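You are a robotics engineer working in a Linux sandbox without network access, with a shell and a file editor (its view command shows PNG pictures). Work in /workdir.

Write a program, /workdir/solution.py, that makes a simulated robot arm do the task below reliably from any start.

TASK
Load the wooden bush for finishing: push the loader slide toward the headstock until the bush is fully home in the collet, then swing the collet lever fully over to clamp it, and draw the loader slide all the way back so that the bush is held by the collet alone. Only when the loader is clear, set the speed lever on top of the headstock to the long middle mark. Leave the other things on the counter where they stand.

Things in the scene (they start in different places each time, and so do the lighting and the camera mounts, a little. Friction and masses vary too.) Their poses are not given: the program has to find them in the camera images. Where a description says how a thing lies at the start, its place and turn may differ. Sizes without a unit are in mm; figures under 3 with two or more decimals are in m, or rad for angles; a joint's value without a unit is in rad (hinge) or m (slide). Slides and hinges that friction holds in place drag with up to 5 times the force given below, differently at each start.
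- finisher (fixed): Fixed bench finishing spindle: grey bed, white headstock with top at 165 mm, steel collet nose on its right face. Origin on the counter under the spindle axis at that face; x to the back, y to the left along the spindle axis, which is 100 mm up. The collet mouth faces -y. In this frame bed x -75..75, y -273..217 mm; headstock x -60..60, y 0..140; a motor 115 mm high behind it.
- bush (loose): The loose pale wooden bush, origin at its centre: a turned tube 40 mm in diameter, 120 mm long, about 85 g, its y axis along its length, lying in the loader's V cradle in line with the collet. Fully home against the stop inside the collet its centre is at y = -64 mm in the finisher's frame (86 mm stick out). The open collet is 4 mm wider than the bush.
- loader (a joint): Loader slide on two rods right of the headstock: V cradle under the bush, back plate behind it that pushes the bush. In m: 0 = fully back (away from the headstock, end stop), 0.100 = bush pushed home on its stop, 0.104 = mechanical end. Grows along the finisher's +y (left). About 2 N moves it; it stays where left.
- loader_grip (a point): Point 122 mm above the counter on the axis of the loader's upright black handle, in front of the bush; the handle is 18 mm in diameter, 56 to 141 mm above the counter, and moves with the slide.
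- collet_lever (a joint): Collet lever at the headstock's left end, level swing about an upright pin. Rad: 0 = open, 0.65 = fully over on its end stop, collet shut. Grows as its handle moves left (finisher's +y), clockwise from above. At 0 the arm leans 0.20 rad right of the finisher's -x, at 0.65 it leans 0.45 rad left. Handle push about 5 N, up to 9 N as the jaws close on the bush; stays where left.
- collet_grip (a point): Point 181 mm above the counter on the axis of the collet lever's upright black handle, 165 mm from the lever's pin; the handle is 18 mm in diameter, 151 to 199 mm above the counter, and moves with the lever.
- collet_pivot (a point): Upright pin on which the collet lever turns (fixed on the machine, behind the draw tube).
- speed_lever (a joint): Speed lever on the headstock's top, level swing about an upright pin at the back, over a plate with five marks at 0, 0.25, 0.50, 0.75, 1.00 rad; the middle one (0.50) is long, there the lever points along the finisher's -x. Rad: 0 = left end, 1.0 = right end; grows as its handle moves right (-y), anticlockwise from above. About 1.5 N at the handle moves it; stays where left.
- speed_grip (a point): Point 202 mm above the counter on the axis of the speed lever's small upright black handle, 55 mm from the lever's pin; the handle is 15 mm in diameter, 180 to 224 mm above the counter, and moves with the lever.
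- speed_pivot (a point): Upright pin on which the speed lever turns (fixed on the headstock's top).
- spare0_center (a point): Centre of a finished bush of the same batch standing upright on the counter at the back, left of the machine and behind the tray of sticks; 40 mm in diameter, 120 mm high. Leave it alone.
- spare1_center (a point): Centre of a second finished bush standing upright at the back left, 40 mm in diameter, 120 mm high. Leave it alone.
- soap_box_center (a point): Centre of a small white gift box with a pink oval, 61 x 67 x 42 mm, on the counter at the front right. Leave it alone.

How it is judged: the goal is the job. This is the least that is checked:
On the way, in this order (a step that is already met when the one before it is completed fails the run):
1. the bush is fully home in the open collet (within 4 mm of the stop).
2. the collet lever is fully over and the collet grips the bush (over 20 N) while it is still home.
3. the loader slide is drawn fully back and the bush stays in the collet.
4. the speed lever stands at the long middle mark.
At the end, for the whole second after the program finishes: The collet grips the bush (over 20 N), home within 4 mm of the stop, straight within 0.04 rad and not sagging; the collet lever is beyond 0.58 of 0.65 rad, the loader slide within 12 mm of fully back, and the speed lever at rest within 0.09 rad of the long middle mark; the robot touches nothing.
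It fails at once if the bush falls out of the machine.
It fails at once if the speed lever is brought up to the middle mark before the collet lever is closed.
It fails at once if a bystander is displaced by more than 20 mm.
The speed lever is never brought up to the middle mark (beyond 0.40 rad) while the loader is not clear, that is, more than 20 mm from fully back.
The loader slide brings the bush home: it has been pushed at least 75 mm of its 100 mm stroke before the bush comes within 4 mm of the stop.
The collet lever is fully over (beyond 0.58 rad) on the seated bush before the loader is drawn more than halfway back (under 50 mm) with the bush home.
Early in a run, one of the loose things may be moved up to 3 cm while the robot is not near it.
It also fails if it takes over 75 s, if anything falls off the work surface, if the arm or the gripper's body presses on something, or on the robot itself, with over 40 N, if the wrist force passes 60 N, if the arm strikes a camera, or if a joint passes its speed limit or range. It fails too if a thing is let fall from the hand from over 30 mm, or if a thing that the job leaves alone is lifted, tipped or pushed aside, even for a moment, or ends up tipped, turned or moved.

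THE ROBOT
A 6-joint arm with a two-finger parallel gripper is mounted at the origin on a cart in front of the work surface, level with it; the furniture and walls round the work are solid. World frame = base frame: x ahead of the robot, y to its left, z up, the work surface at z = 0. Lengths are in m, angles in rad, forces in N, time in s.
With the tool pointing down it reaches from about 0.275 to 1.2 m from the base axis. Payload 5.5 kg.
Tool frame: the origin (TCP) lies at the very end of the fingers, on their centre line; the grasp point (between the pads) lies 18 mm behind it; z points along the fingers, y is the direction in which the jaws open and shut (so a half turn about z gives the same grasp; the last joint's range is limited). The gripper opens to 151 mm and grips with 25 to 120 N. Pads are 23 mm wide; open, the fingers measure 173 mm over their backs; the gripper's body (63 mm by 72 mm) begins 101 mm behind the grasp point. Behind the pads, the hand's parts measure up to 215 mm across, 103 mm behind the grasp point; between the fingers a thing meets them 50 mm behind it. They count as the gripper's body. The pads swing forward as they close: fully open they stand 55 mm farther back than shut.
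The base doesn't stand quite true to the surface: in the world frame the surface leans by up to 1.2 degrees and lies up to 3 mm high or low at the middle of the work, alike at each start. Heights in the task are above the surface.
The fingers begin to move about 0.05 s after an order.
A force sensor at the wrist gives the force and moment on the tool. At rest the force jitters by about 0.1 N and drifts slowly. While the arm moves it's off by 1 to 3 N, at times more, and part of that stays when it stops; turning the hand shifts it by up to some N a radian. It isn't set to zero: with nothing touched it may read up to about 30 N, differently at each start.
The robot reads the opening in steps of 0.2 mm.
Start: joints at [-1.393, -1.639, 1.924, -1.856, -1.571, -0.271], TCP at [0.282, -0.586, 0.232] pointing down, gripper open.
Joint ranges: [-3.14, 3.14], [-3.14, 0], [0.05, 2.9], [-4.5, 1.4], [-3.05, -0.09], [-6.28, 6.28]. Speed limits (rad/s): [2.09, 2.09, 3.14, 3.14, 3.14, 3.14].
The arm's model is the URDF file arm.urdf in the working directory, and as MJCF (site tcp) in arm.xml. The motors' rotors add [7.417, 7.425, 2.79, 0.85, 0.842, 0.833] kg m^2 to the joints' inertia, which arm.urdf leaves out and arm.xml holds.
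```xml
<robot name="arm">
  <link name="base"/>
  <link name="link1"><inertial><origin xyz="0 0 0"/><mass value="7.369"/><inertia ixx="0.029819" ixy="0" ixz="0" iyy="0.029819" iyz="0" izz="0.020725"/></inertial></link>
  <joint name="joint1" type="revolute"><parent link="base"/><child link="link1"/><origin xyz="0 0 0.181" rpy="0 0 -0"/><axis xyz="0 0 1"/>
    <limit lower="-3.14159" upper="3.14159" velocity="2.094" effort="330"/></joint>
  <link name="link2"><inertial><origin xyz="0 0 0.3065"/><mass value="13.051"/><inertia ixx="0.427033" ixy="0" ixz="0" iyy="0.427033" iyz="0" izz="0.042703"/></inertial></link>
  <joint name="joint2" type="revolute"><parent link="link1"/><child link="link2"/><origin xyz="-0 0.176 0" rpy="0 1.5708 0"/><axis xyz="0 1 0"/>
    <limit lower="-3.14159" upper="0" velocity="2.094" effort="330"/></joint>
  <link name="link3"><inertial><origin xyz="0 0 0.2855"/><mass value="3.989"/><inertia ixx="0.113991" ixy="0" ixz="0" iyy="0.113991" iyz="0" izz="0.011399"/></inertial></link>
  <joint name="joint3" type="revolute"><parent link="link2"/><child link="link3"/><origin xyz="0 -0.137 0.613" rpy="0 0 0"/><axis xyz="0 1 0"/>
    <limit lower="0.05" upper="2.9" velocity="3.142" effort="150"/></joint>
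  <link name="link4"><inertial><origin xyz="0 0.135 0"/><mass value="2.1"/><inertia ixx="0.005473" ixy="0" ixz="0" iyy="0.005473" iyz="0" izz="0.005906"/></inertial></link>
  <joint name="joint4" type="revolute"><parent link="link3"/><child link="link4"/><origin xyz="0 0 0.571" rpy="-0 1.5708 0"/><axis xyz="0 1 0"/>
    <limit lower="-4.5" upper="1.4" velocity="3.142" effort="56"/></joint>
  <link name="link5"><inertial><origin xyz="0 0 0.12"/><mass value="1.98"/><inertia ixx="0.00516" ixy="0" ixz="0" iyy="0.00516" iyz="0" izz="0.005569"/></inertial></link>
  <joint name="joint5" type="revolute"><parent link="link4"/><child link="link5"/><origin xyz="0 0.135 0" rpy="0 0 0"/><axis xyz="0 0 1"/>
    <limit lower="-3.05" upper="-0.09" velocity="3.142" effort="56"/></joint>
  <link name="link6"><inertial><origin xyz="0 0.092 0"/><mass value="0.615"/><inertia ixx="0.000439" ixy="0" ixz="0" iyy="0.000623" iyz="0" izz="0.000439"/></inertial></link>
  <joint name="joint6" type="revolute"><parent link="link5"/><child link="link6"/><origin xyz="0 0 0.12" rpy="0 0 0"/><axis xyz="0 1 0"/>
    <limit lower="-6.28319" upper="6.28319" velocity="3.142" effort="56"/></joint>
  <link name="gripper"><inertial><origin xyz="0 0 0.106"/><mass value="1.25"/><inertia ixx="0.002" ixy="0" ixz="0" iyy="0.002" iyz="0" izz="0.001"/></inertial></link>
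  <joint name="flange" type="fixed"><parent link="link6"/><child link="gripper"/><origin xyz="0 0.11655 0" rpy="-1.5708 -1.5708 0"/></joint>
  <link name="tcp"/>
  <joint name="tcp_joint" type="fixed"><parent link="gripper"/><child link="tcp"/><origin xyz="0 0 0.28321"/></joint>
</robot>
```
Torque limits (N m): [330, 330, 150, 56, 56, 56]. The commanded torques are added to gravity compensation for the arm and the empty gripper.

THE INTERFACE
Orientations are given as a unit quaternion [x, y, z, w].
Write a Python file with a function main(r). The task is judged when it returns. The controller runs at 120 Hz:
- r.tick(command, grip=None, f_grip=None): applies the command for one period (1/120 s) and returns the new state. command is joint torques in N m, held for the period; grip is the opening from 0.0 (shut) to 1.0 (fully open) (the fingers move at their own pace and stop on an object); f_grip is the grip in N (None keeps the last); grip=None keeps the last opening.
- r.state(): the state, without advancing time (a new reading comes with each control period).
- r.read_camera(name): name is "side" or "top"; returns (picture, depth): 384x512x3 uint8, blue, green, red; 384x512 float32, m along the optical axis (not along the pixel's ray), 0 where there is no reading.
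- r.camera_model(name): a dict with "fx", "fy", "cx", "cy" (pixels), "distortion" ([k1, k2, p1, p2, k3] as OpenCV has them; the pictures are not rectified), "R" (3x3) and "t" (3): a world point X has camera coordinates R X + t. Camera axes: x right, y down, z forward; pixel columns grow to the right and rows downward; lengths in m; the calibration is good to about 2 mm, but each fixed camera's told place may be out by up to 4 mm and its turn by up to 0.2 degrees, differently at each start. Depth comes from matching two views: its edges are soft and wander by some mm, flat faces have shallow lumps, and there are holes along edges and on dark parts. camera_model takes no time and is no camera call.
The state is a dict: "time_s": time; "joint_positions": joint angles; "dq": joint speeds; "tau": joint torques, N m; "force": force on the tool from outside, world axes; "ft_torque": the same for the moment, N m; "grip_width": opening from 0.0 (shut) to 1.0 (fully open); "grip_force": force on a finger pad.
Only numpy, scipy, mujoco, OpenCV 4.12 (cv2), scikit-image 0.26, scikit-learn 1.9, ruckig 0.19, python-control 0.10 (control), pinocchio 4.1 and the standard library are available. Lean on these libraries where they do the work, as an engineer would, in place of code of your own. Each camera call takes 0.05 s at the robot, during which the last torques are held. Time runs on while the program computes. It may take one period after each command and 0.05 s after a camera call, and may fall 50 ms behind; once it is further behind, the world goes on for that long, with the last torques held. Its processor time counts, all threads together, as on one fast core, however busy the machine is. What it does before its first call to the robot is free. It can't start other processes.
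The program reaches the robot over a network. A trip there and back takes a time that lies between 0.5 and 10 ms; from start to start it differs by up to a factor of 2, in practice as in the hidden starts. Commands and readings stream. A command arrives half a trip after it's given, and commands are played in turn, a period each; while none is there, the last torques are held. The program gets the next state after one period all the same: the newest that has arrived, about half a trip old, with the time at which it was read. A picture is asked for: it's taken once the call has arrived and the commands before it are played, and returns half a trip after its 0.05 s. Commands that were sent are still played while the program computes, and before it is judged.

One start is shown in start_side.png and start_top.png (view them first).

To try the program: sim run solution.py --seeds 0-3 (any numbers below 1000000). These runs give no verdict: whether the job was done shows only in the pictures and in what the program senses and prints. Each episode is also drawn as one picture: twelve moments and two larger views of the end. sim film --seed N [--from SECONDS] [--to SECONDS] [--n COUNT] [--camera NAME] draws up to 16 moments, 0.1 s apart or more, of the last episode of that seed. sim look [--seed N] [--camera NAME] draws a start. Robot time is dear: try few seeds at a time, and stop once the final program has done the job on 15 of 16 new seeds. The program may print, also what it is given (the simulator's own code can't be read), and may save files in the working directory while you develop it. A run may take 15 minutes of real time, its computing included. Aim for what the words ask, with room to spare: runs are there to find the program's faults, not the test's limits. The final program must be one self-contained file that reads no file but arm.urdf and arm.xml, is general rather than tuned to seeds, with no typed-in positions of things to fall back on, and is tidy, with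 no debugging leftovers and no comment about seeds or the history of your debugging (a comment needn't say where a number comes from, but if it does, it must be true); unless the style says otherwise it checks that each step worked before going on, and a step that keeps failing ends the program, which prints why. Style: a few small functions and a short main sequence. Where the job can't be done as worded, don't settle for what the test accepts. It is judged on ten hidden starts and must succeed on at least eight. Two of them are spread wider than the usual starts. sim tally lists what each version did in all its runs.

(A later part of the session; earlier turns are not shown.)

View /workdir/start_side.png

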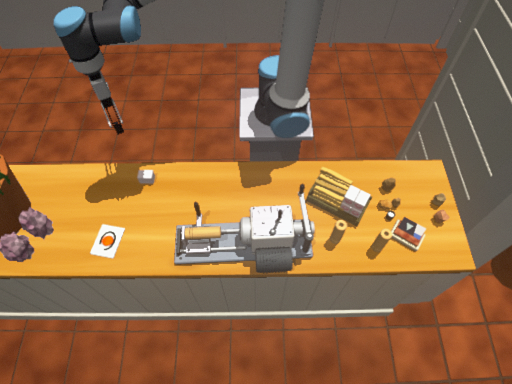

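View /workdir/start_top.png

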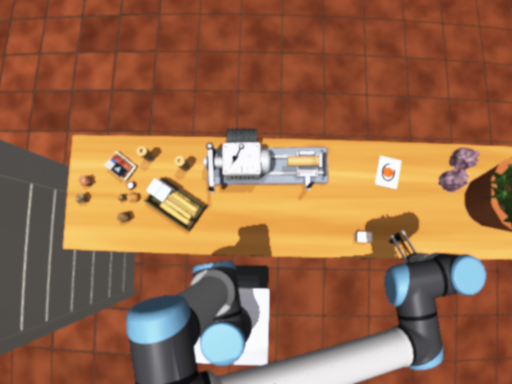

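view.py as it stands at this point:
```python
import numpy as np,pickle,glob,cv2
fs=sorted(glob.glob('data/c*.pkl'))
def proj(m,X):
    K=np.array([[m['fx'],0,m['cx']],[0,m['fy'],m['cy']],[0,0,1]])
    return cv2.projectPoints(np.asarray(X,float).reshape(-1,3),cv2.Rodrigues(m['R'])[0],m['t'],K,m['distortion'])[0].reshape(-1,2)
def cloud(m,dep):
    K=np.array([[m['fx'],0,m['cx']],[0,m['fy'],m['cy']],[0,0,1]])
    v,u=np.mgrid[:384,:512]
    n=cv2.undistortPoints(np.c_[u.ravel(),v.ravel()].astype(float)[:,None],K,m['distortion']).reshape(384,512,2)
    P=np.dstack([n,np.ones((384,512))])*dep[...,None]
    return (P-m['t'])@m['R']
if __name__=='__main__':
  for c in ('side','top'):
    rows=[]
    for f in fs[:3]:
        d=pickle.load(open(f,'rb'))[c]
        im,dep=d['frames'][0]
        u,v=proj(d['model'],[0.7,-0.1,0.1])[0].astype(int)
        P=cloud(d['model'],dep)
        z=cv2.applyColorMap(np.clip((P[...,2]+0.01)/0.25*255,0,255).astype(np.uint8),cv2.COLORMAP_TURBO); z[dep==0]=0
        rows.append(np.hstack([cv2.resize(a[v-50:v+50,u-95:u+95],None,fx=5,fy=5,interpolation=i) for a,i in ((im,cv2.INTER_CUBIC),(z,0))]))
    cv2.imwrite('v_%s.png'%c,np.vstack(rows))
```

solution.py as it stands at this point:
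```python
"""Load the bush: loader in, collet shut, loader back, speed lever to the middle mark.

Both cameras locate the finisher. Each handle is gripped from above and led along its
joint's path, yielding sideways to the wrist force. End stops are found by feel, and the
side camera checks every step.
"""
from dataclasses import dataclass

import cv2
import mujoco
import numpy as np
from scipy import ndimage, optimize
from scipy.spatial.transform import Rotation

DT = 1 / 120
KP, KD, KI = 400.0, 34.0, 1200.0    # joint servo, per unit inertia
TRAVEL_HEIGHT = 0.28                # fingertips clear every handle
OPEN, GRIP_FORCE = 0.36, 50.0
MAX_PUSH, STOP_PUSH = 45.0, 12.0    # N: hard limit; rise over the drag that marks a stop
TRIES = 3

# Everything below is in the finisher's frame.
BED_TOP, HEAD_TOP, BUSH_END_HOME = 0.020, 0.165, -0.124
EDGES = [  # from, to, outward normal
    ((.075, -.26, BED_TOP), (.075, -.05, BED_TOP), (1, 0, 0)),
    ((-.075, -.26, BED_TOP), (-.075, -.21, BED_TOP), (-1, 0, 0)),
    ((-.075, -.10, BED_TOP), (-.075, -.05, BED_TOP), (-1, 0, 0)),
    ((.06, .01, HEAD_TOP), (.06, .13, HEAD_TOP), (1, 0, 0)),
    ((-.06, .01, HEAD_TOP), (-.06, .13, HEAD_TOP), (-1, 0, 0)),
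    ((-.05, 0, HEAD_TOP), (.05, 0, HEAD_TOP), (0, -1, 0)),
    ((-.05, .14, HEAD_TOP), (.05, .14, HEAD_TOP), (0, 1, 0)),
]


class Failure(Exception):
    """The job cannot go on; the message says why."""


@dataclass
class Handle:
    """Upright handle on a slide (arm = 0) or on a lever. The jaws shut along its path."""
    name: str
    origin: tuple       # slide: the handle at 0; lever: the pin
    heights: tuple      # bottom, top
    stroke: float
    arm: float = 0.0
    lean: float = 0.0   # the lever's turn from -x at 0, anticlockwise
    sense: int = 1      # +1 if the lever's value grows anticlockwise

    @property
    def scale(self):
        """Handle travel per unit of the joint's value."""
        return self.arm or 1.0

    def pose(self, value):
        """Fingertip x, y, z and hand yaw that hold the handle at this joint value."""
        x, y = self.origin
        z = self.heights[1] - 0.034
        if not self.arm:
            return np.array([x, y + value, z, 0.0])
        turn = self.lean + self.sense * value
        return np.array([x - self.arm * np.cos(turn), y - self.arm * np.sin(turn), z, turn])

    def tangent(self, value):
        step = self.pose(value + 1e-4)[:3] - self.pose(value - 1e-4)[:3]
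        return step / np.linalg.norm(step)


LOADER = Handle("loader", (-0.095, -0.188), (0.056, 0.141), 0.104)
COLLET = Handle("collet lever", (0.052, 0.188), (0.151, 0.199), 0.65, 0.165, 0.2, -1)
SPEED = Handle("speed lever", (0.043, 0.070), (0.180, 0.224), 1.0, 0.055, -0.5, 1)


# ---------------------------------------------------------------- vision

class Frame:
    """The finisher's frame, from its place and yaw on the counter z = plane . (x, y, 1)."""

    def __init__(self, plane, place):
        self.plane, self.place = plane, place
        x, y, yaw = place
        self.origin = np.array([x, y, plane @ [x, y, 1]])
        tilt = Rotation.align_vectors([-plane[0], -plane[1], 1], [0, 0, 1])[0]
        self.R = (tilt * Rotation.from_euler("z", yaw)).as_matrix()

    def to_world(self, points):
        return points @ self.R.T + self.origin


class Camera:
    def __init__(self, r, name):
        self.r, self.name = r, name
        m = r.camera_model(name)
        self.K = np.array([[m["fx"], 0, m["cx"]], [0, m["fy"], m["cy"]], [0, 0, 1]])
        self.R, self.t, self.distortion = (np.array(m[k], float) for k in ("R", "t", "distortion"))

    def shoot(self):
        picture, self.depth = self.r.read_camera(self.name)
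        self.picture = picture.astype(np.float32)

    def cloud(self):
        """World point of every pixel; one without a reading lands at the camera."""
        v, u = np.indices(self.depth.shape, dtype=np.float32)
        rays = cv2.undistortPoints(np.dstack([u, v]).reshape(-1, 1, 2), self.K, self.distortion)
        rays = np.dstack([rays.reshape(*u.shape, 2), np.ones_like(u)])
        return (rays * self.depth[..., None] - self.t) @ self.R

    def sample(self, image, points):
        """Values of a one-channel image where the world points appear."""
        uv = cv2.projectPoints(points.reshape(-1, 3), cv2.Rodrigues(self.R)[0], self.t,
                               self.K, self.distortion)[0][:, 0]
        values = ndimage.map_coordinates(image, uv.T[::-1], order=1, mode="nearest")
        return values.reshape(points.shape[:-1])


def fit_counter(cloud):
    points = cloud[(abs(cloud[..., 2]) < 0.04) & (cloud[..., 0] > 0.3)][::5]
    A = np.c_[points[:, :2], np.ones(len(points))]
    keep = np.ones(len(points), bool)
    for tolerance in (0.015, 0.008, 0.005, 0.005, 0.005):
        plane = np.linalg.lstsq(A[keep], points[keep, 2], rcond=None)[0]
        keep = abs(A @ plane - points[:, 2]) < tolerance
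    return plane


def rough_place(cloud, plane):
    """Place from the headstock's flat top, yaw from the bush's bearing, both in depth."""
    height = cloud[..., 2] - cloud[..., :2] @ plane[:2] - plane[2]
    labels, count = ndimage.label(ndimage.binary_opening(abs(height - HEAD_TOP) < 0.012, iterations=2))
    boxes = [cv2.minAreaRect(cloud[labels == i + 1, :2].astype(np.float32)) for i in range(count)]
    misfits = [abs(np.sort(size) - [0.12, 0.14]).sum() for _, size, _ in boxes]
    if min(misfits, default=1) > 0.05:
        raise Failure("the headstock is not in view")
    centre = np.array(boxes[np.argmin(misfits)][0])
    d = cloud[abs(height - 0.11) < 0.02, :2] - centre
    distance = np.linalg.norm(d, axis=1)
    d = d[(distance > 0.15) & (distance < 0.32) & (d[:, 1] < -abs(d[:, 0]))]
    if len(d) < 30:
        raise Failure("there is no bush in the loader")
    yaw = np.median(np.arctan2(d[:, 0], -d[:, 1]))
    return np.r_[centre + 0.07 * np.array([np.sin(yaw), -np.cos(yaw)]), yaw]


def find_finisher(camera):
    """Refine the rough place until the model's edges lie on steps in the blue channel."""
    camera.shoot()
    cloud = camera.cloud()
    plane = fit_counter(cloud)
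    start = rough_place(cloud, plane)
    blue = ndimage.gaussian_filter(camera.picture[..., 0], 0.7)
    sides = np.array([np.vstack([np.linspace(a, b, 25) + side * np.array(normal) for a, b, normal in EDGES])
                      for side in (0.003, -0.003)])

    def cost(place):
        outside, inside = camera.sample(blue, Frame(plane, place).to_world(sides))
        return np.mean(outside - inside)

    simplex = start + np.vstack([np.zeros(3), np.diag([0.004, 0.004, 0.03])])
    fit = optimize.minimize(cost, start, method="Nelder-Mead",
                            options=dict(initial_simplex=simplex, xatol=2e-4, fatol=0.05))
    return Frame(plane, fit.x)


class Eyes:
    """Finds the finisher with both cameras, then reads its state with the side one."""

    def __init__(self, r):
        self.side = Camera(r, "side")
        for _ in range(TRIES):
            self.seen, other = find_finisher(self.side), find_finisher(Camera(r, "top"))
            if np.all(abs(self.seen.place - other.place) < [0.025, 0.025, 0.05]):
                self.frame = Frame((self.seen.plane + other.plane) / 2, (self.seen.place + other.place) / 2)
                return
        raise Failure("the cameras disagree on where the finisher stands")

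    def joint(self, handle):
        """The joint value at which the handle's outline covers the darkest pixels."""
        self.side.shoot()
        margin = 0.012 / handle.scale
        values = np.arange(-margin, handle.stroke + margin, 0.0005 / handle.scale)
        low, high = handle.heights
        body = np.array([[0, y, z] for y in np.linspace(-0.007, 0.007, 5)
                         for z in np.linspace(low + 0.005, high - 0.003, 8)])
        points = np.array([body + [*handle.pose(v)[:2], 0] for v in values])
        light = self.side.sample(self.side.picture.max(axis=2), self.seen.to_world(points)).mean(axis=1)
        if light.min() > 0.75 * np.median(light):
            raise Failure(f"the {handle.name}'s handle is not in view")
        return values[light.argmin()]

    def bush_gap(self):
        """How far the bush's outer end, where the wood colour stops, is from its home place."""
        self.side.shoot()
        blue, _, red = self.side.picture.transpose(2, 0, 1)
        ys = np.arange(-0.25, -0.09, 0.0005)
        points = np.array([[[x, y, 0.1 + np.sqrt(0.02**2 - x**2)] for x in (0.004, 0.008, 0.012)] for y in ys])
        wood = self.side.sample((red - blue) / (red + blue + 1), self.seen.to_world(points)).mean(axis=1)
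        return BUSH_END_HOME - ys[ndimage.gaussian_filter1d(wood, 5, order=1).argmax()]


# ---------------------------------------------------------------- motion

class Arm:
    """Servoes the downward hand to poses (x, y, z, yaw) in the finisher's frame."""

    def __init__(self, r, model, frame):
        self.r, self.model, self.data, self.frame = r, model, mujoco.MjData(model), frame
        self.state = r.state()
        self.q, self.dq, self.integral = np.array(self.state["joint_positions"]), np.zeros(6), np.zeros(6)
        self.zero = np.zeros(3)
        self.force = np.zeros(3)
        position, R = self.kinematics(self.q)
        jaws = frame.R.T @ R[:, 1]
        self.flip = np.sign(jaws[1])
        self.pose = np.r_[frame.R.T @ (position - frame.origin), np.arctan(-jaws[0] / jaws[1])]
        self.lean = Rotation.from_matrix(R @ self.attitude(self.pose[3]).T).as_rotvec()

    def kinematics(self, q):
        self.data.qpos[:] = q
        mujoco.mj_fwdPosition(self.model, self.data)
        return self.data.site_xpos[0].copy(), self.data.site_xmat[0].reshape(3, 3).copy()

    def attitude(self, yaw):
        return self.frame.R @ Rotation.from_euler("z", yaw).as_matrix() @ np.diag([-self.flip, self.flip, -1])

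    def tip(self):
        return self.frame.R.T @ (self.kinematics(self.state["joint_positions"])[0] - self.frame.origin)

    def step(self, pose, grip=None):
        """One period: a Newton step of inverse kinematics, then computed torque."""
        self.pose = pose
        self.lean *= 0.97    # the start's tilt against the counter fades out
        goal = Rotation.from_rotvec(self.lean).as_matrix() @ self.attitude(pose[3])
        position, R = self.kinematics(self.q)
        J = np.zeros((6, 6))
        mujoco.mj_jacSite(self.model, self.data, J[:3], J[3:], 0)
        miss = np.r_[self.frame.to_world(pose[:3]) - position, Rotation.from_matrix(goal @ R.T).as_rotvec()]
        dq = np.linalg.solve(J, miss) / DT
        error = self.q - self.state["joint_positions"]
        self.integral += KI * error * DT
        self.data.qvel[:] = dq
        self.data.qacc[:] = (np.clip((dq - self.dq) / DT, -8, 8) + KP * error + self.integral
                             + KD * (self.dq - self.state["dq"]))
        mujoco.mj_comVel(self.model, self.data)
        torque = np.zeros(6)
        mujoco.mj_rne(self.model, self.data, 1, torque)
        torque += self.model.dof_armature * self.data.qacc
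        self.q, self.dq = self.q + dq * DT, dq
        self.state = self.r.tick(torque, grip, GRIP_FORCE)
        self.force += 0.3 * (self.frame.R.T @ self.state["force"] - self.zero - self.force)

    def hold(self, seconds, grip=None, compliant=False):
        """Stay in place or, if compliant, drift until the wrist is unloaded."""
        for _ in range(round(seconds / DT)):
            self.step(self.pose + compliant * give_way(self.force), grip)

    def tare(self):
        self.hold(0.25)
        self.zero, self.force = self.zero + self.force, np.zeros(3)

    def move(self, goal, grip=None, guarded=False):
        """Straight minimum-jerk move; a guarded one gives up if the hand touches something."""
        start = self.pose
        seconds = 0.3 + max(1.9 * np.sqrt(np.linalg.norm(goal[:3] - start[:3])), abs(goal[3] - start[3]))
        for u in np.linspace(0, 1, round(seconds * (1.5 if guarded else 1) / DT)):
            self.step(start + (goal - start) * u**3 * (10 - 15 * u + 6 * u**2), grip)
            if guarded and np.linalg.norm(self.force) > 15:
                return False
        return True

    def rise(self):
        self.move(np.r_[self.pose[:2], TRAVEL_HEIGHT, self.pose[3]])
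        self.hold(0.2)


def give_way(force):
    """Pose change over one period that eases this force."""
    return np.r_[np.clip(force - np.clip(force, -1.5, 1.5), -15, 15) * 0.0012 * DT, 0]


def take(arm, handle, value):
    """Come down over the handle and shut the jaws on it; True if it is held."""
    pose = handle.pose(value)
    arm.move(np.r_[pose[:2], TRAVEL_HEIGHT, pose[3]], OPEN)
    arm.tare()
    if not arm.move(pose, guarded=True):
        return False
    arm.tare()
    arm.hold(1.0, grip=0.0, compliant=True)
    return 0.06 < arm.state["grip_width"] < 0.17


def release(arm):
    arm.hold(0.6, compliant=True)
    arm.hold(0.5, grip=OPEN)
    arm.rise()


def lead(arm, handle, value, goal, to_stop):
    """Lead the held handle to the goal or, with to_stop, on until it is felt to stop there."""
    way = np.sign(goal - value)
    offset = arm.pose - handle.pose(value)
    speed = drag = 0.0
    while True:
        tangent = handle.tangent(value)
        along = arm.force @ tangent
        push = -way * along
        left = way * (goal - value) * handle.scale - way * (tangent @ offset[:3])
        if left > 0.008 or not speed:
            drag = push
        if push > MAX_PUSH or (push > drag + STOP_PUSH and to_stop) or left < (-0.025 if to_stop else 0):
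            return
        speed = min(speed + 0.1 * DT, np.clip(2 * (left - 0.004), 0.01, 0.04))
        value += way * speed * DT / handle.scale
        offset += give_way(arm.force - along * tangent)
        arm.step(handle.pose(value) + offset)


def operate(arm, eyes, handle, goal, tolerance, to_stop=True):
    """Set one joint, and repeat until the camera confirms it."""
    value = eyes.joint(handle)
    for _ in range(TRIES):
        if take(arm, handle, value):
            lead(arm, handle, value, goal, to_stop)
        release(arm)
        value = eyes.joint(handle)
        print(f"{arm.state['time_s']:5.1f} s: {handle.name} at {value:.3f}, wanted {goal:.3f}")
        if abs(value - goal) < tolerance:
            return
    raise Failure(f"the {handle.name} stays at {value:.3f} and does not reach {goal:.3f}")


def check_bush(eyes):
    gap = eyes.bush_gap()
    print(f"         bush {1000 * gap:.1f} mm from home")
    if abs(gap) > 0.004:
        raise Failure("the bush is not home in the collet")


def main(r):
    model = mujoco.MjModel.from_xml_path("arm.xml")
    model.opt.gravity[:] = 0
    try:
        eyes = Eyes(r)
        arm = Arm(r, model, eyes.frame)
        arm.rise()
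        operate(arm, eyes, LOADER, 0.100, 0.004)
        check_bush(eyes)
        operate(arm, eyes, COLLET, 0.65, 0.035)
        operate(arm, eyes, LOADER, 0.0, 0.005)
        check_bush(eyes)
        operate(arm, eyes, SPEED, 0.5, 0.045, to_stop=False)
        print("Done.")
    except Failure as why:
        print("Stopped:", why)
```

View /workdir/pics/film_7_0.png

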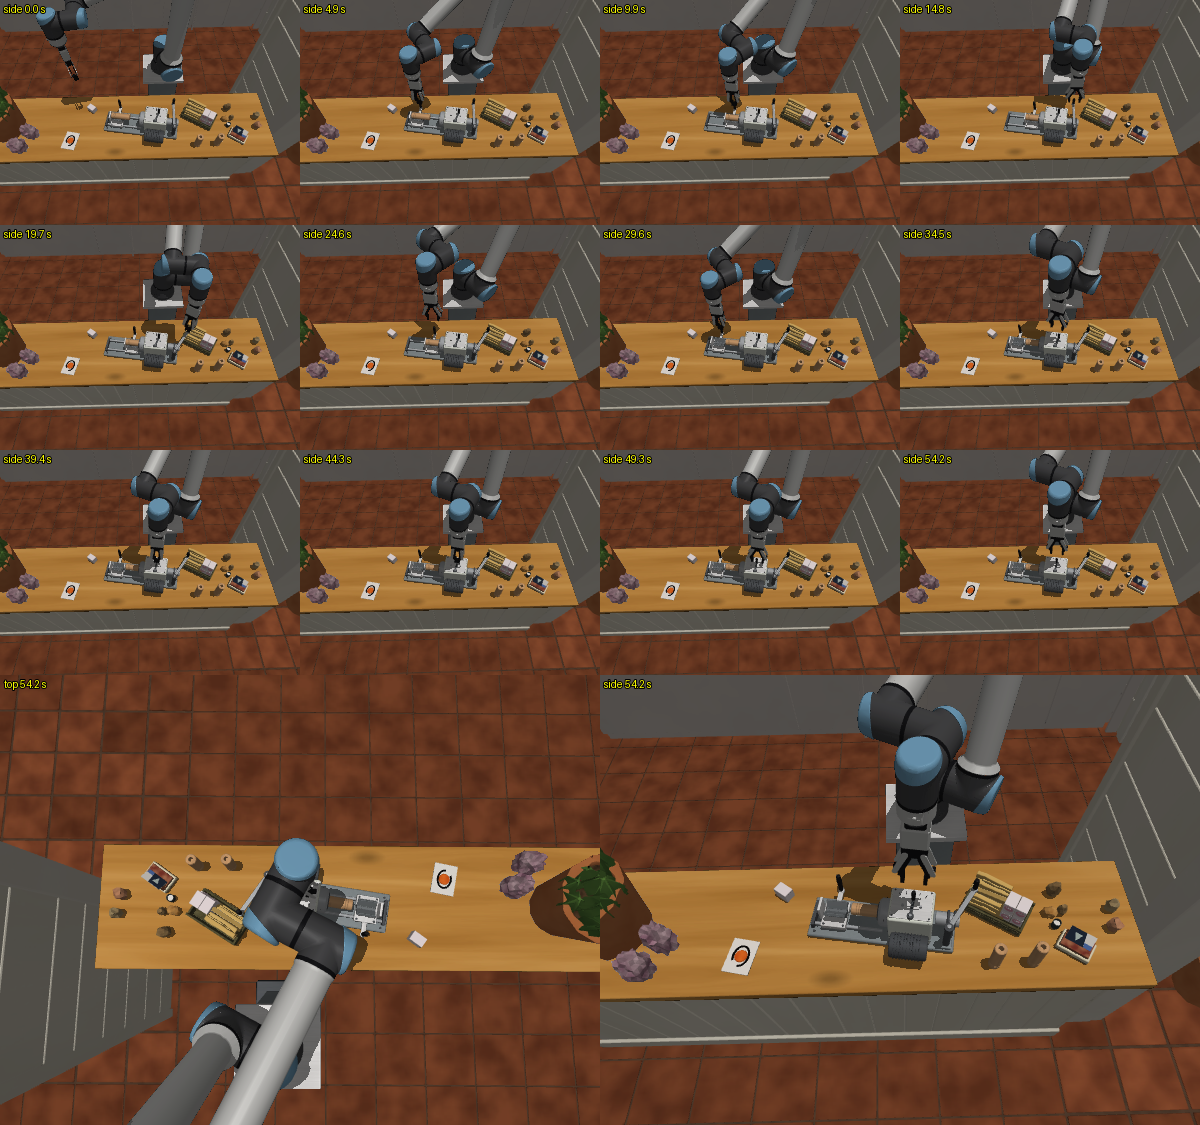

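```bash
cd /workdir; cat > shots.py <<'E'
import pickle,glob,sys,numpy as np,cv2
from view import proj
rows=[]
for f in sys.argv[1:]:
  D=pickle.load(open(f,'rb'));R,o=D['seen'][0]
  S=[s for s in D['shots'] if s[0]=='side']
  X,Y=np.mgrid[.08:-.16:-.0005,.29:-.28:-.0005]
  for s in (S[0],S[-1]):
    uv=proj(s[3],np.c_[X.ravel(),Y.ravel(),np.full(X.size,.167)]@R.T+o).reshape(*X.shape,2).astype(np.float32)
    a=cv2.remap(s[1],uv,None,cv2.INTER_CUBIC);cv2.line(a,(440,0),(440,30),(0,0,255));cv2.line(a,(440,300),(440,330),(0,0,255));rows.append(a)
cv2.imwrite('s.png',np.vstack(rows))
E
python3 shots.py data/r_*
```

View /workdir/p.png

View /workdir/s.png

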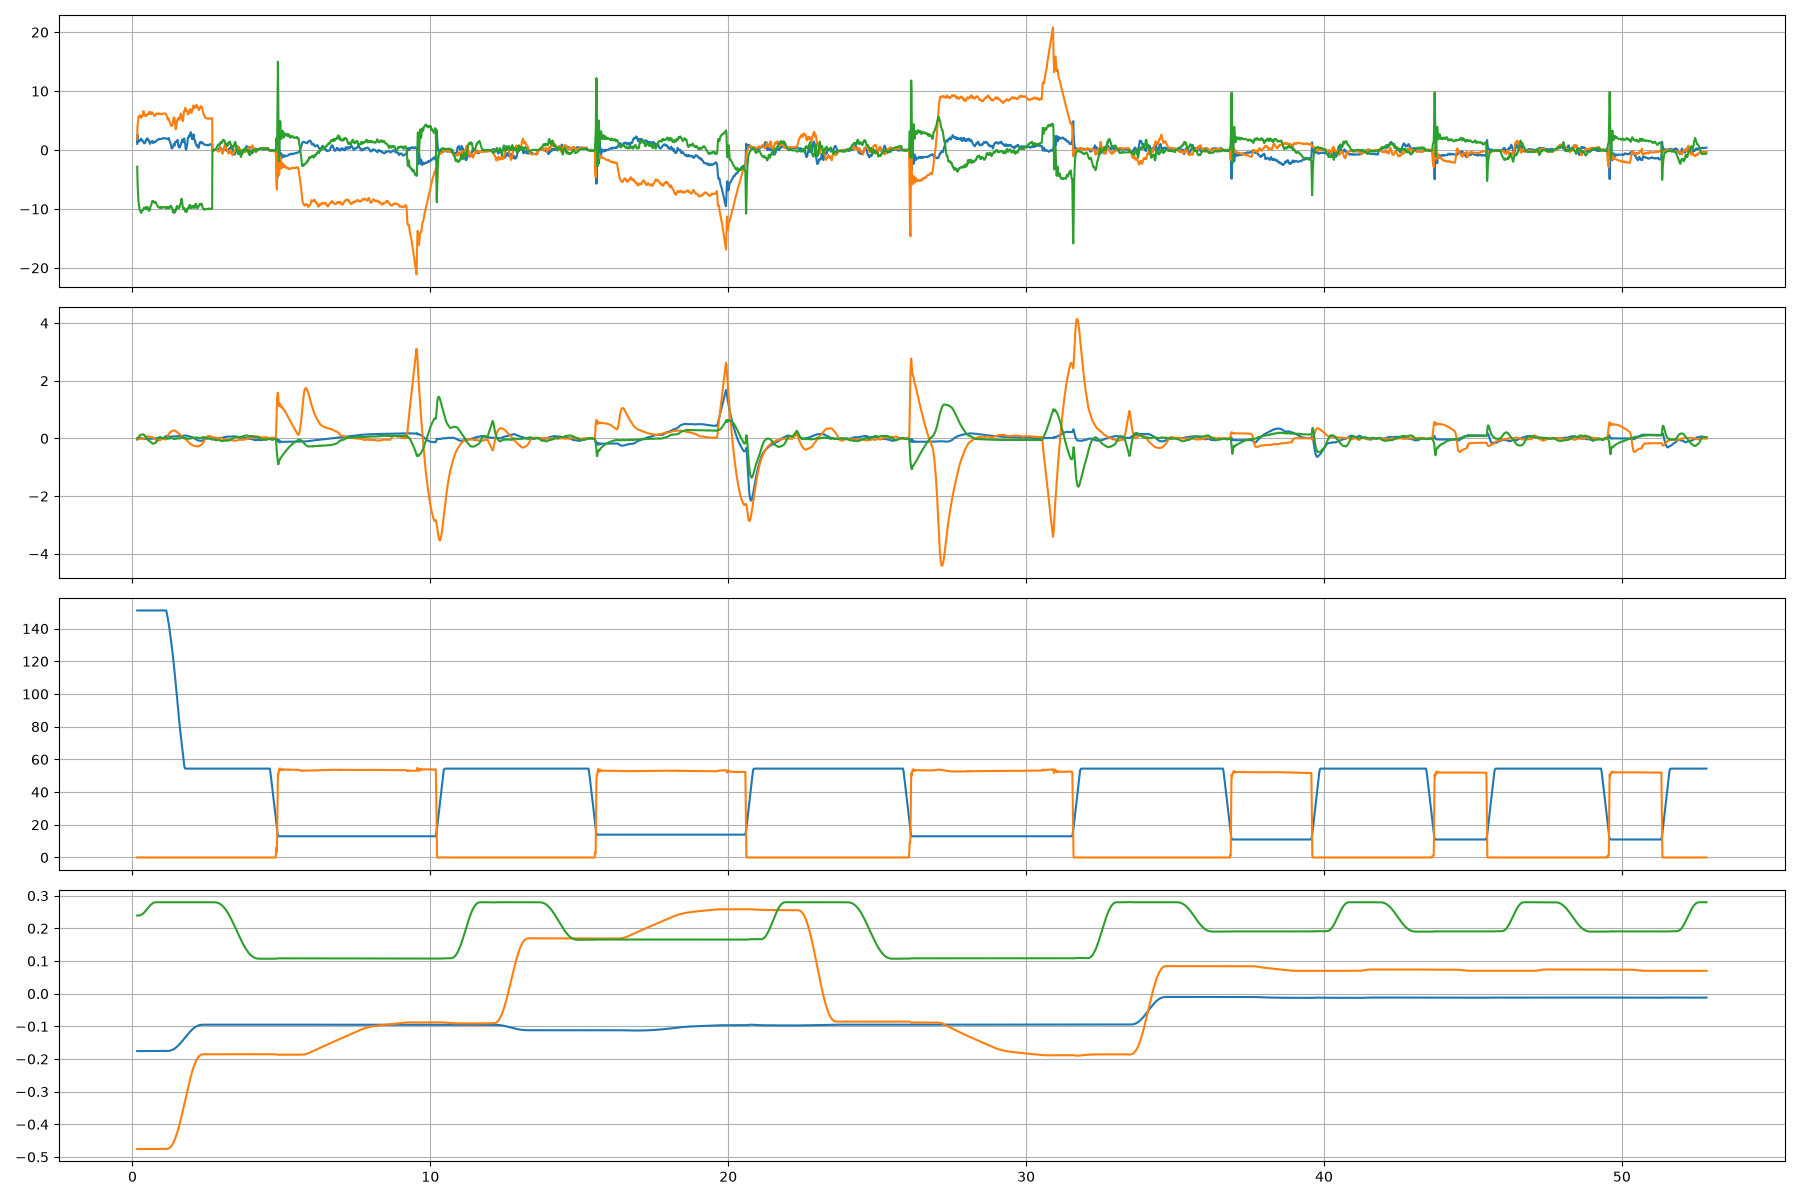

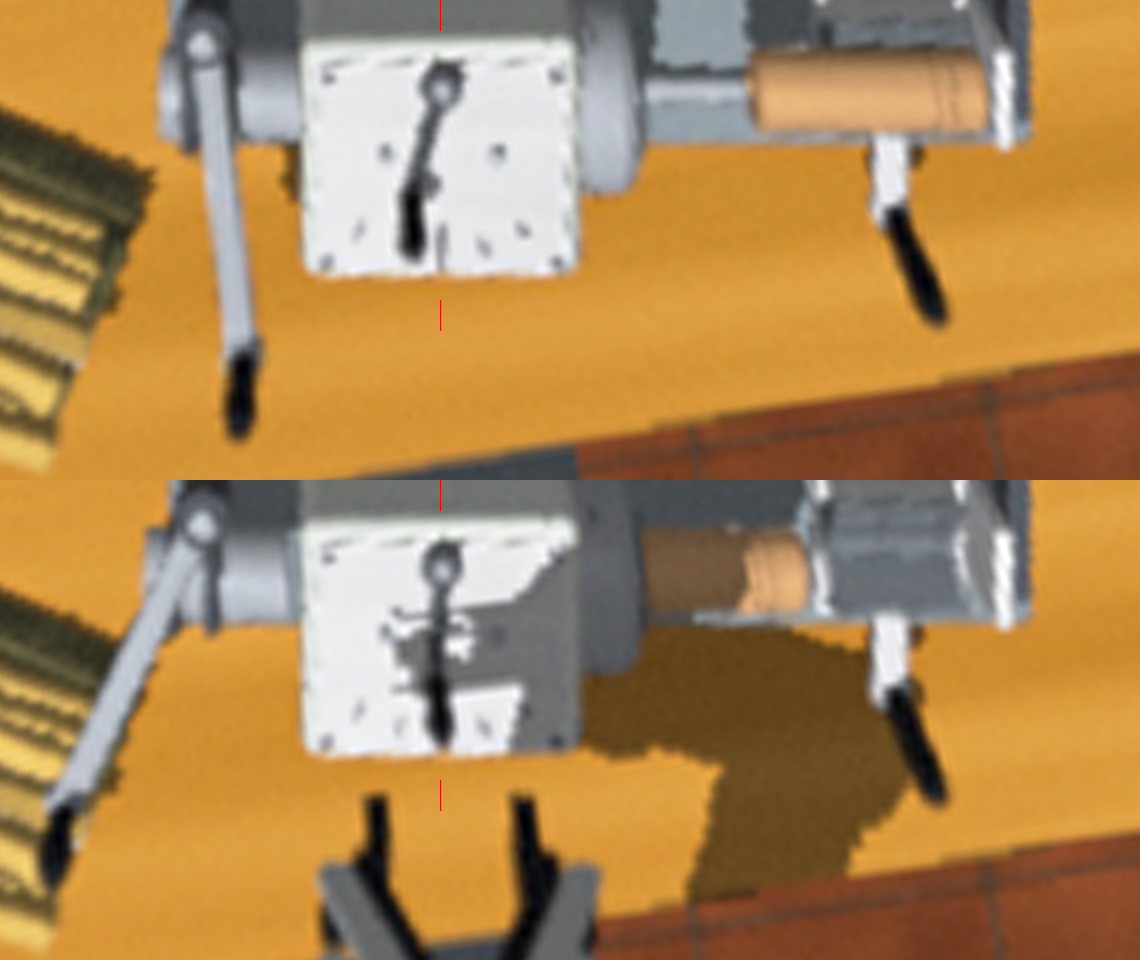

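```bash
cd /workdir; cat > t1.py <<'E'
import pickle,glob,numpy as np,cv2
from solution import *
import matplotlib;matplotlib.use('Agg');import matplotlib.pyplot as plt
D=pickle.load(open(sorted(glob.glob('data/r_*'))[-1],'rb'));R,o=D['seen'][0]
S=[s for s in D['shots'] if s[0]=='side']
class RR:
    def camera_model(s,n):return S[0][3]
c=Camera(RR(),'side')
fig,a=plt.subplots(2,3,figsize=(18,12));a=a.ravel()
from view import proj
for k,s in enumerate((S[0],S[-1])):
  h=SPEED;values=np.arange(-.2,1.2,.005)
  for z in (.185,.195,.205,.215,.221):
    body=np.array([[0,y,z] for y in np.linspace(-.007,.007,5)])
    pts=np.array([body+[*h.pose(v)[:2],0] for v in values])
    a[3*k].plot(values,c.sample(s[1].max(2).astype(float),pts@R.T+o).mean(1),label=z)
  a[3*k].legend();a[3*k].grid()
  a[3*k+1].imshow(s[1][...,::-1]);uv=proj(s[3],np.array([[*h.pose(.5)[:2],z] for z in (.18,.224)]+[[.043,.07,.18],[-.04,.07,.167],[-.06,0,.165],[-.06,.14,.165],[.06,0,.165],[.06,.14,.165]])@R.T+o)
  a[3*k+1].plot(*uv.T,'r+');a[3*k+1].set_xlim(uv[0,0]-25,uv[0,0]+25);a[3*k+1].set_ylim(uv[0,1]+25,uv[0,1]-25)
plt.tight_layout();plt.savefig('p.png')
E
python3 t1.py
```

View /workdir/p.png

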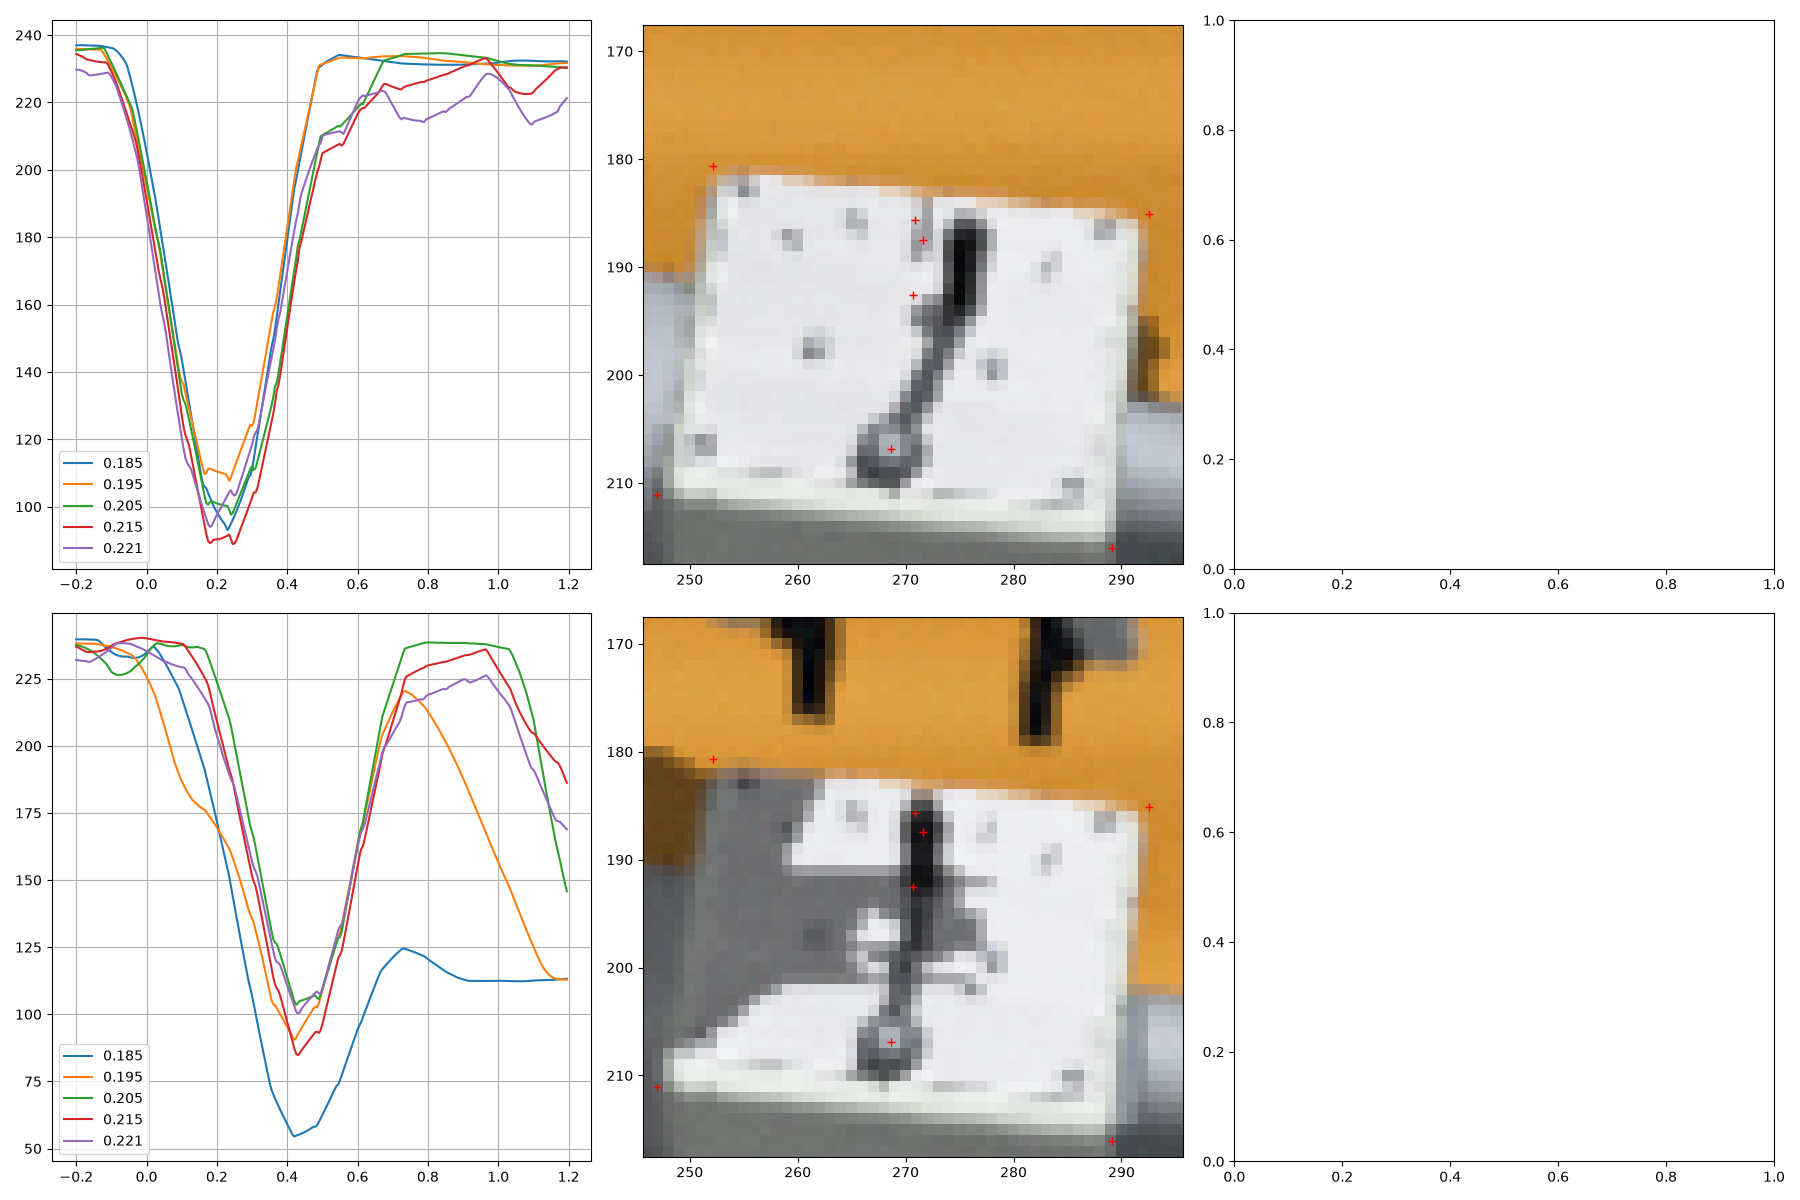

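```bash
cd /workdir; python3 - <<'E'
s=open('solution.py').read()
def rep(a,b):
    global s
    assert s.count(a)==1,a
    s=s.replace(a,b)
rep('''MAX_PUSH, STOP_PUSH = 45.0, 12.0    # N: hard limit; rise over the drag that marks a stop
''','''STOP_PUSH = 12.0                    # N over the running drag that marks an end stop
''')
rep('''    stroke: float
''','''    stroke: float
    max_push: float     # N
''')
rep('(-0.095, -0.188), (0.056, 0.141), 0.104)','(-0.095, -0.186), (0.056, 0.141), 0.104, 30)')
rep('(0.052, 0.188), (0.151, 0.199), 0.65, 0.165, 0.2, -1)','(0.052, 0.189), (0.151, 0.199), 0.65, 48, arm=0.165, lean=0.2, sense=-1)')
rep('1.0, 0.055, -0.5, 1)','1.0, 20, arm=0.055, lean=-0.5)')
rep('''        margin = 0.012 / handle.scale
''','''        margin = 0.02 / handle.scale
''')
rep('''        body = np.array([[0, y, z] for y in np.linspace(-0.007, 0.007, 5)
                         for z in np.linspace(low + 0.005, high - 0.003, 8)])
        points = np.array([body + [*handle.pose(v)[:2], 0] for v in values])
        light = self.side.sample(self.side.picture.max(axis=2), self.seen.to_world(points)).mean(axis=1)
        if light.min() > 0.75 * np.median(light):
''','''        points = np.array([np.linspace((x, y, low + 0.005), (x, y, high - 0.003), 12)
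                           for x, y, _, _ in map(handle.pose, values)])
        light = self.side.sample(self.side.picture.max(axis=2), self.seen.to_world(points))
        light = ndimage.gaussian_filter1d(np.log(light + 20).mean(axis=1), 8)
        if light.min() > np.median(light) - 0.25:
''')
rep("handle's outline covers","handle's axis covers")
rep('''        self.state = r.state()
        self.q, self.dq, self.integral = np.array(self.state["joint_positions"]), np.zeros(6), np.zeros(6)
        self.zero = np.zeros(3)
        self.force = np.zeros(3)
        position, R = self.kinematics(self.q)
        jaws = frame.R.T @ R[:, 1]
        self.flip = np.sign(jaws[1])
        self.pose = np.r_[frame.R.T @ (position - frame.origin), np.arctan(-jaws[0] / jaws[1])]
        self.lean = Rotation.from_matrix(R @ self.attitude(self.pose[3]).T).as_rotvec()
''','''        self.state = r.state()
        self.zero, self.force = np.zeros(3), np.zeros(3)
        self.relax()

    def relax(self):
        """Make the present pose the reference, so that the servo pushes on nothing."""
        self.q, self.dq, self.integral = np.array(self.state["joint_positions"]), np.zeros(6), np.zeros(6)
        R = self.kinematics(self.q)[1]
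        jaws = self.frame.R.T @ R[:, 1]
        self.flip = np.sign(jaws[1])
        self.pose = np.r_[self.tip(), np.arctan(-jaws[0] / jaws[1])]
        self.lean = Rotation.from_matrix(R @ self.attitude(self.pose[3]).T).as_rotvec()

    def shift_frame(self, shift):
        self.frame.origin += self.frame.R @ shift
        self.pose = self.pose - np.r_[shift, 0]
''')
rep("# the start's tilt against the counter fades out","# any tilt of the hand against the counter fades out")
rep("return 0.06 <","return 0.035 <")
rep("arm.hold(1.0, grip=0.0","arm.hold(0.9, grip=0.0")
i=s.index('def release(arm)');j=s.index('def check_bush')
s=s[:i]+'''def release(arm):
    """Unload the handle, let go and rise; returns where the fingertips were."""
    arm.relax()
    arm.hold(0.4, compliant=True)
    tip = arm.tip()
    arm.hold(0.4, grip=OPEN)
    arm.rise()
    return tip


def lead(arm, handle, value, goal, stop_push):
    """Lead the held handle to the goal or, given stop_push, on until a stop is felt there."""
    way = np.sign(goal - value)
    offset = arm.pose - handle.pose(value)
    end, heading = handle.pose(goal)[:3], way * handle.tangent(goal)
    speed = drag = 0.0
    while True:
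        left = heading @ (end - arm.tip())
        tangent = way * handle.tangent(value)
        push = -arm.force @ tangent
        if left > 0.008:
            drag = push
        arrived = (push > drag + stop_push or left < -0.015) if stop_push else left < 0
        if arrived or push > handle.max_push or np.linalg.norm(arm.force) > 52:
            return
        speed = min(speed + 0.1 * DT, np.clip(2 * (left - 0.004), 0.01, 0.04))
        value += way * speed * DT / handle.scale
        offset += give_way(arm.force + push * tangent)
        arm.step(handle.pose(value) + offset)


def operate(arm, eyes, handle, goal, tolerance, stop_push=0.0):
    """Set one joint, and try again, more firmly, until the camera confirms it."""
    value = eyes.joint(handle)
    for attempt in range(1, TRIES + 1):
        held = take(arm, handle, value)
        if held:
            lead(arm, handle, value, goal, attempt * stop_push)
        tip = release(arm)
        value = eyes.joint(handle)
        print(f"{arm.state['time_s']:5.1f} s: {handle.name} at {value:.3f}, wanted {goal:.3f}")
        if held:    # felt place against seen place: the camera's offset along the jaws
            tangent = handle.tangent(value)
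            arm.shift_frame(tangent * np.clip(tangent @ (tip - handle.pose(value)[:3]), -0.008, 0.008))
        if abs(value - goal) < tolerance:
            return
    raise Failure(f"the {handle.name} stays at {value:.3f} and does not reach {goal:.3f}")


'''+s[j:]
rep("0.100, 0.004)","0.100, 0.004, STOP_PUSH)")
rep("0.65, 0.035)","0.65, 0.035, STOP_PUSH)")
rep("0.0, 0.005)","0.0, 0.005, STOP_PUSH)")
rep("0.045, to_stop=False)","0.04)")
open('solution.py','w').write(s)
w=open('wrap.py').read()
w=w.replace("    ei=Eyes","""    sf=Arm.shift_frame
    def sf2(self,d): print('   shift',(1e3*d).round(1));sf(self,d)
    Arm.shift_frame=sf2
    ei=Eyes""")
open('wrap.py','w').write(w)
open('cross.py','w').write('''
_op=operate;_seen=set()
def operate(arm,eyes,h,*a):
    if h.name not in _seen:
        _seen.add(h.name)
        v=eyes.joint(h);p=h.pose(v);p[3]=1.3
        arm.move(np.r_[p[:2],TRAVEL_HEIGHT,p[3]],.3);arm.tare();arm.move(p,guarded=True);arm.tare();arm.hold(1.2,0.,True)
        print('   CROSS',h.name,round(1e3*(arm.tip()-p[:3])@[np.sin(1.3),-np.cos(1.3),0],1),arm.force.round(1))
        arm.hold(.4,.3);arm.rise();arm.move(np.r_[arm.pose[:3],0])
    _op(arm,eyes,h,*a)
''')
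E
cat solution.py cross.py wrap.py > dev.py; sim run dev.py --seeds 1-4
```

```text
seed 1: ran (64.42 s, 0.05 s of it while the program computed)
  peaks (forces smoothed over 0.04 s; joint_speed as a share of its limit): {'wrist_N': 21.68, 'joint_speed': 0.49}
  printed:
    frame [ 0.6458 -0.0624  0.0974] [ 0.0206  0.0053 -0.0066] [ 0.0043 -0.0027 -0.0053] 0.15
       CROSS loader -0.2 [-0.6  0.8  0.8]
       lead loader from 0.003 along 0.6 d [0.2 0.6 1.1] F [  2.  -18.1  -3.8] w 12.3
     20.1 s: loader at 0.101, wanted 0.100
       shift [-0.  -1.2 -0. ]
             bush -1.0 mm from home
       CROSS collet lever -0.6 [-1.5  0.7  1. ]
       lead collet lever from 0.088 along 1.5 d [0.1 1.6 0.6] F [-11.3 -16.3   2.5] w 13.5
     37.3 s: collet lever at 0.645, wanted 0.650
       shift [0.7 1.5 0. ]
       lead loader from 0.101 along -0.6 d [-0.1 -0.6  1.1] F [-1.5 17.6  4.1] w 12.3
     48.0 s: loader at 0.003, wanted 0.000
       shift [-0.  -2.4 -0. ]
             bush -1.0 mm from home
       CROSS speed lever -2.4 [-1.5  1.8 -2.3]
       lead speed lever from 0.027 along 0.0 d [ 0.2 -0.   0.7] F [ 1.5 11.3  1.5] w 10.5
     63.1 s: speed lever at 0.536, wanted 0.500
       shift [-0.1  2.2 -0. ]
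    Done.
    data/r_1799222265_1242.pkl
seed 2: ran (63.4 s, 0.07 s of it while the program computed)
  peaks (forces smoothed over 0.04 s; joint_speed as a share of its limit): {'wrist_N': 27.71, 'joint_speed': 0.49}
  printed:
    frame [ 0.6016 -0.1444 -0.1354] [ 0.0222  0.0069 -0.0148] [ 0.0013  0.0011 -0.0006] 0.1
       CROSS loader -3.6 [-2.1  1.8 -2.4]
       lead loader from -0.000 along -3.4 d [ 0.1 -3.4  0.8] F [ -0.2 -14.3  -3.7] w 13.5
     19.6 s: loader at 0.099, wanted 0.100
       shift [-0. -3. -0.]
             bush -0.0 mm from home
       CROSS collet lever -4.6 [-2.1  1.  -2.6]
       lead collet lever from 0.024 along -2.0 d [-0.4 -2.1  0.3] F [ -9.7 -18.3   3.3] w 14.3
     36.7 s: collet lever at 0.636, wanted 0.650
       shift [-0.2 -0.5 -0. ]
       lead loader from 0.100 along -0.4 d [ 0.  -0.4  1. ] F [-0.1 14.7  4.1] w 13.3
     47.4 s: loader at 0.000, wanted 0.000
       shift [0.  0.3 0. ]
             bush 1.0 mm from home
       CROSS speed lever -4.7 [-1.9  2.2 -2.8]
       lead speed lever from 0.173 along 0.1 d [-0.6 -0.1  0.7] F [-2.2  5.4  0.7] w 11.3
     62.0 s: speed lever at 0.518, wanted 0.500
       shift [-0.  1. -0.]
    Done.
    data/r_1799222264_1244.pkl
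seed 3: ran (64.22 s, 0.05 s of it while the program computed)
  peaks (forces smoothed over 0.04 s; joint_speed as a share of its limit): {'wrist_N': 24.17, 'joint_speed': 0.49}
  printed:
    frame [ 0.5891 -0.1375 -0.0024] [ 0.0188  0.0013 -0.0116] [ 0.001   0.0011 -0.0035] 0.15
       CROSS loader -2.2 [-1.8  0.6 -2. ]
       lead loader from 0.001 along 2.9 d [0.1 2.9 1.2] F [  2.1 -18.9  -4. ] w 12.8
     20.2 s: loader at 0.101, wanted 0.100
       shift [0.  1.3 0. ]
             bush -0.5 mm from home
       CROSS collet lever -2.0 [-1.7  1.  -2. ]
       lead collet lever from 0.106 along 0.5 d [-0.1  0.6  1. ] F [ -9.5 -16.5   2.9] w 14.1
     37.2 s: collet lever at 0.645, wanted 0.650
       shift [0.3 0.6 0. ]
       lead loader from 0.101 along 0.2 d [-0.1  0.2  0.4] F [-1.5 18.8  4.5] w 13.0
     47.9 s: loader at 0.002, wanted 0.000
       shift [-0.  -0.6 -0. ]
             bush -0.0 mm from home
       CROSS speed lever -2.9 [-1.8  2.1 -2.3]
       lead speed lever from 0.036 along 0.0 d [-0.4 -0.   0.5] F [-1.5  6.3  1.1] w 11.2
     62.9 s: speed lever at 0.509, wanted 0.500
       shift [-0.   0.6 -0. ]
    Done.
    data/r_1799222261_1243.pkl
seed 4: ran (63.99 s, 0.05 s of it while the program computed)
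  peaks (forces smoothed over 0.04 s; joint_speed as a share of its limit): {'wrist_N': 19.83, 'joint_speed': 0.51}
  printed:
    frame [ 0.5687 -0.1693 -0.1392] [ 0.0172  0.0055 -0.012 ] [ 0.0026 -0.0018 -0.001 ] 0.1
       CROSS loader 1.5 [ 2.4 -2.1  1.9]
       lead loader from 0.002 along 2.5 d [-0.1  2.5  0.8] F [  1.  -19.8  -4.1] w 13.3
     20.1 s: loader at 0.101, wanted 0.100
       shift [0.  0.9 0. ]
             bush -1.5 mm from home
       CROSS collet lever 1.1 [ 2.1 -1.8  1.8]
       lead collet lever from 0.133 along 2.1 d [0.1 2.2 0.6] F [-11.2 -14.9   2.9] w 14.3
     37.1 s: collet lever at 0.655, wanted 0.650
       shift [0.4 0.7 0. ]
       lead loader from 0.101 along 0.1 d [0.1 0.1 0.8] F [-1.6 19.6  4. ] w 13.3
     47.8 s: loader at 0.002, wanted 0.000
       shift [-0.  -1.3 -0. ]
             bush -0.0 mm from home
       CROSS speed lever -0.4 [-1.6  0.5  1.3]
       lead speed lever from 0.100 along 0.1 d [ 0.4 -0.1  0.6] F [1.9 1.9 0.1] w 11.3
     62.6 s: speed lever at 0.509, wanted 0.500
       shift [-0.   0.4 -0. ]
    Done.
    data/r_1799222266_1245.pkl
seed 1 drawn, picture: /workdir/pics/film_11_1.png
seed 2 drawn, picture: /workdir/pics/film_11_2.png
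seed 3 drawn, picture: /workdir/pics/film_11_3.png
seed 4 drawn, picture: /workdir/pics/film_11_4.png
4 run
```

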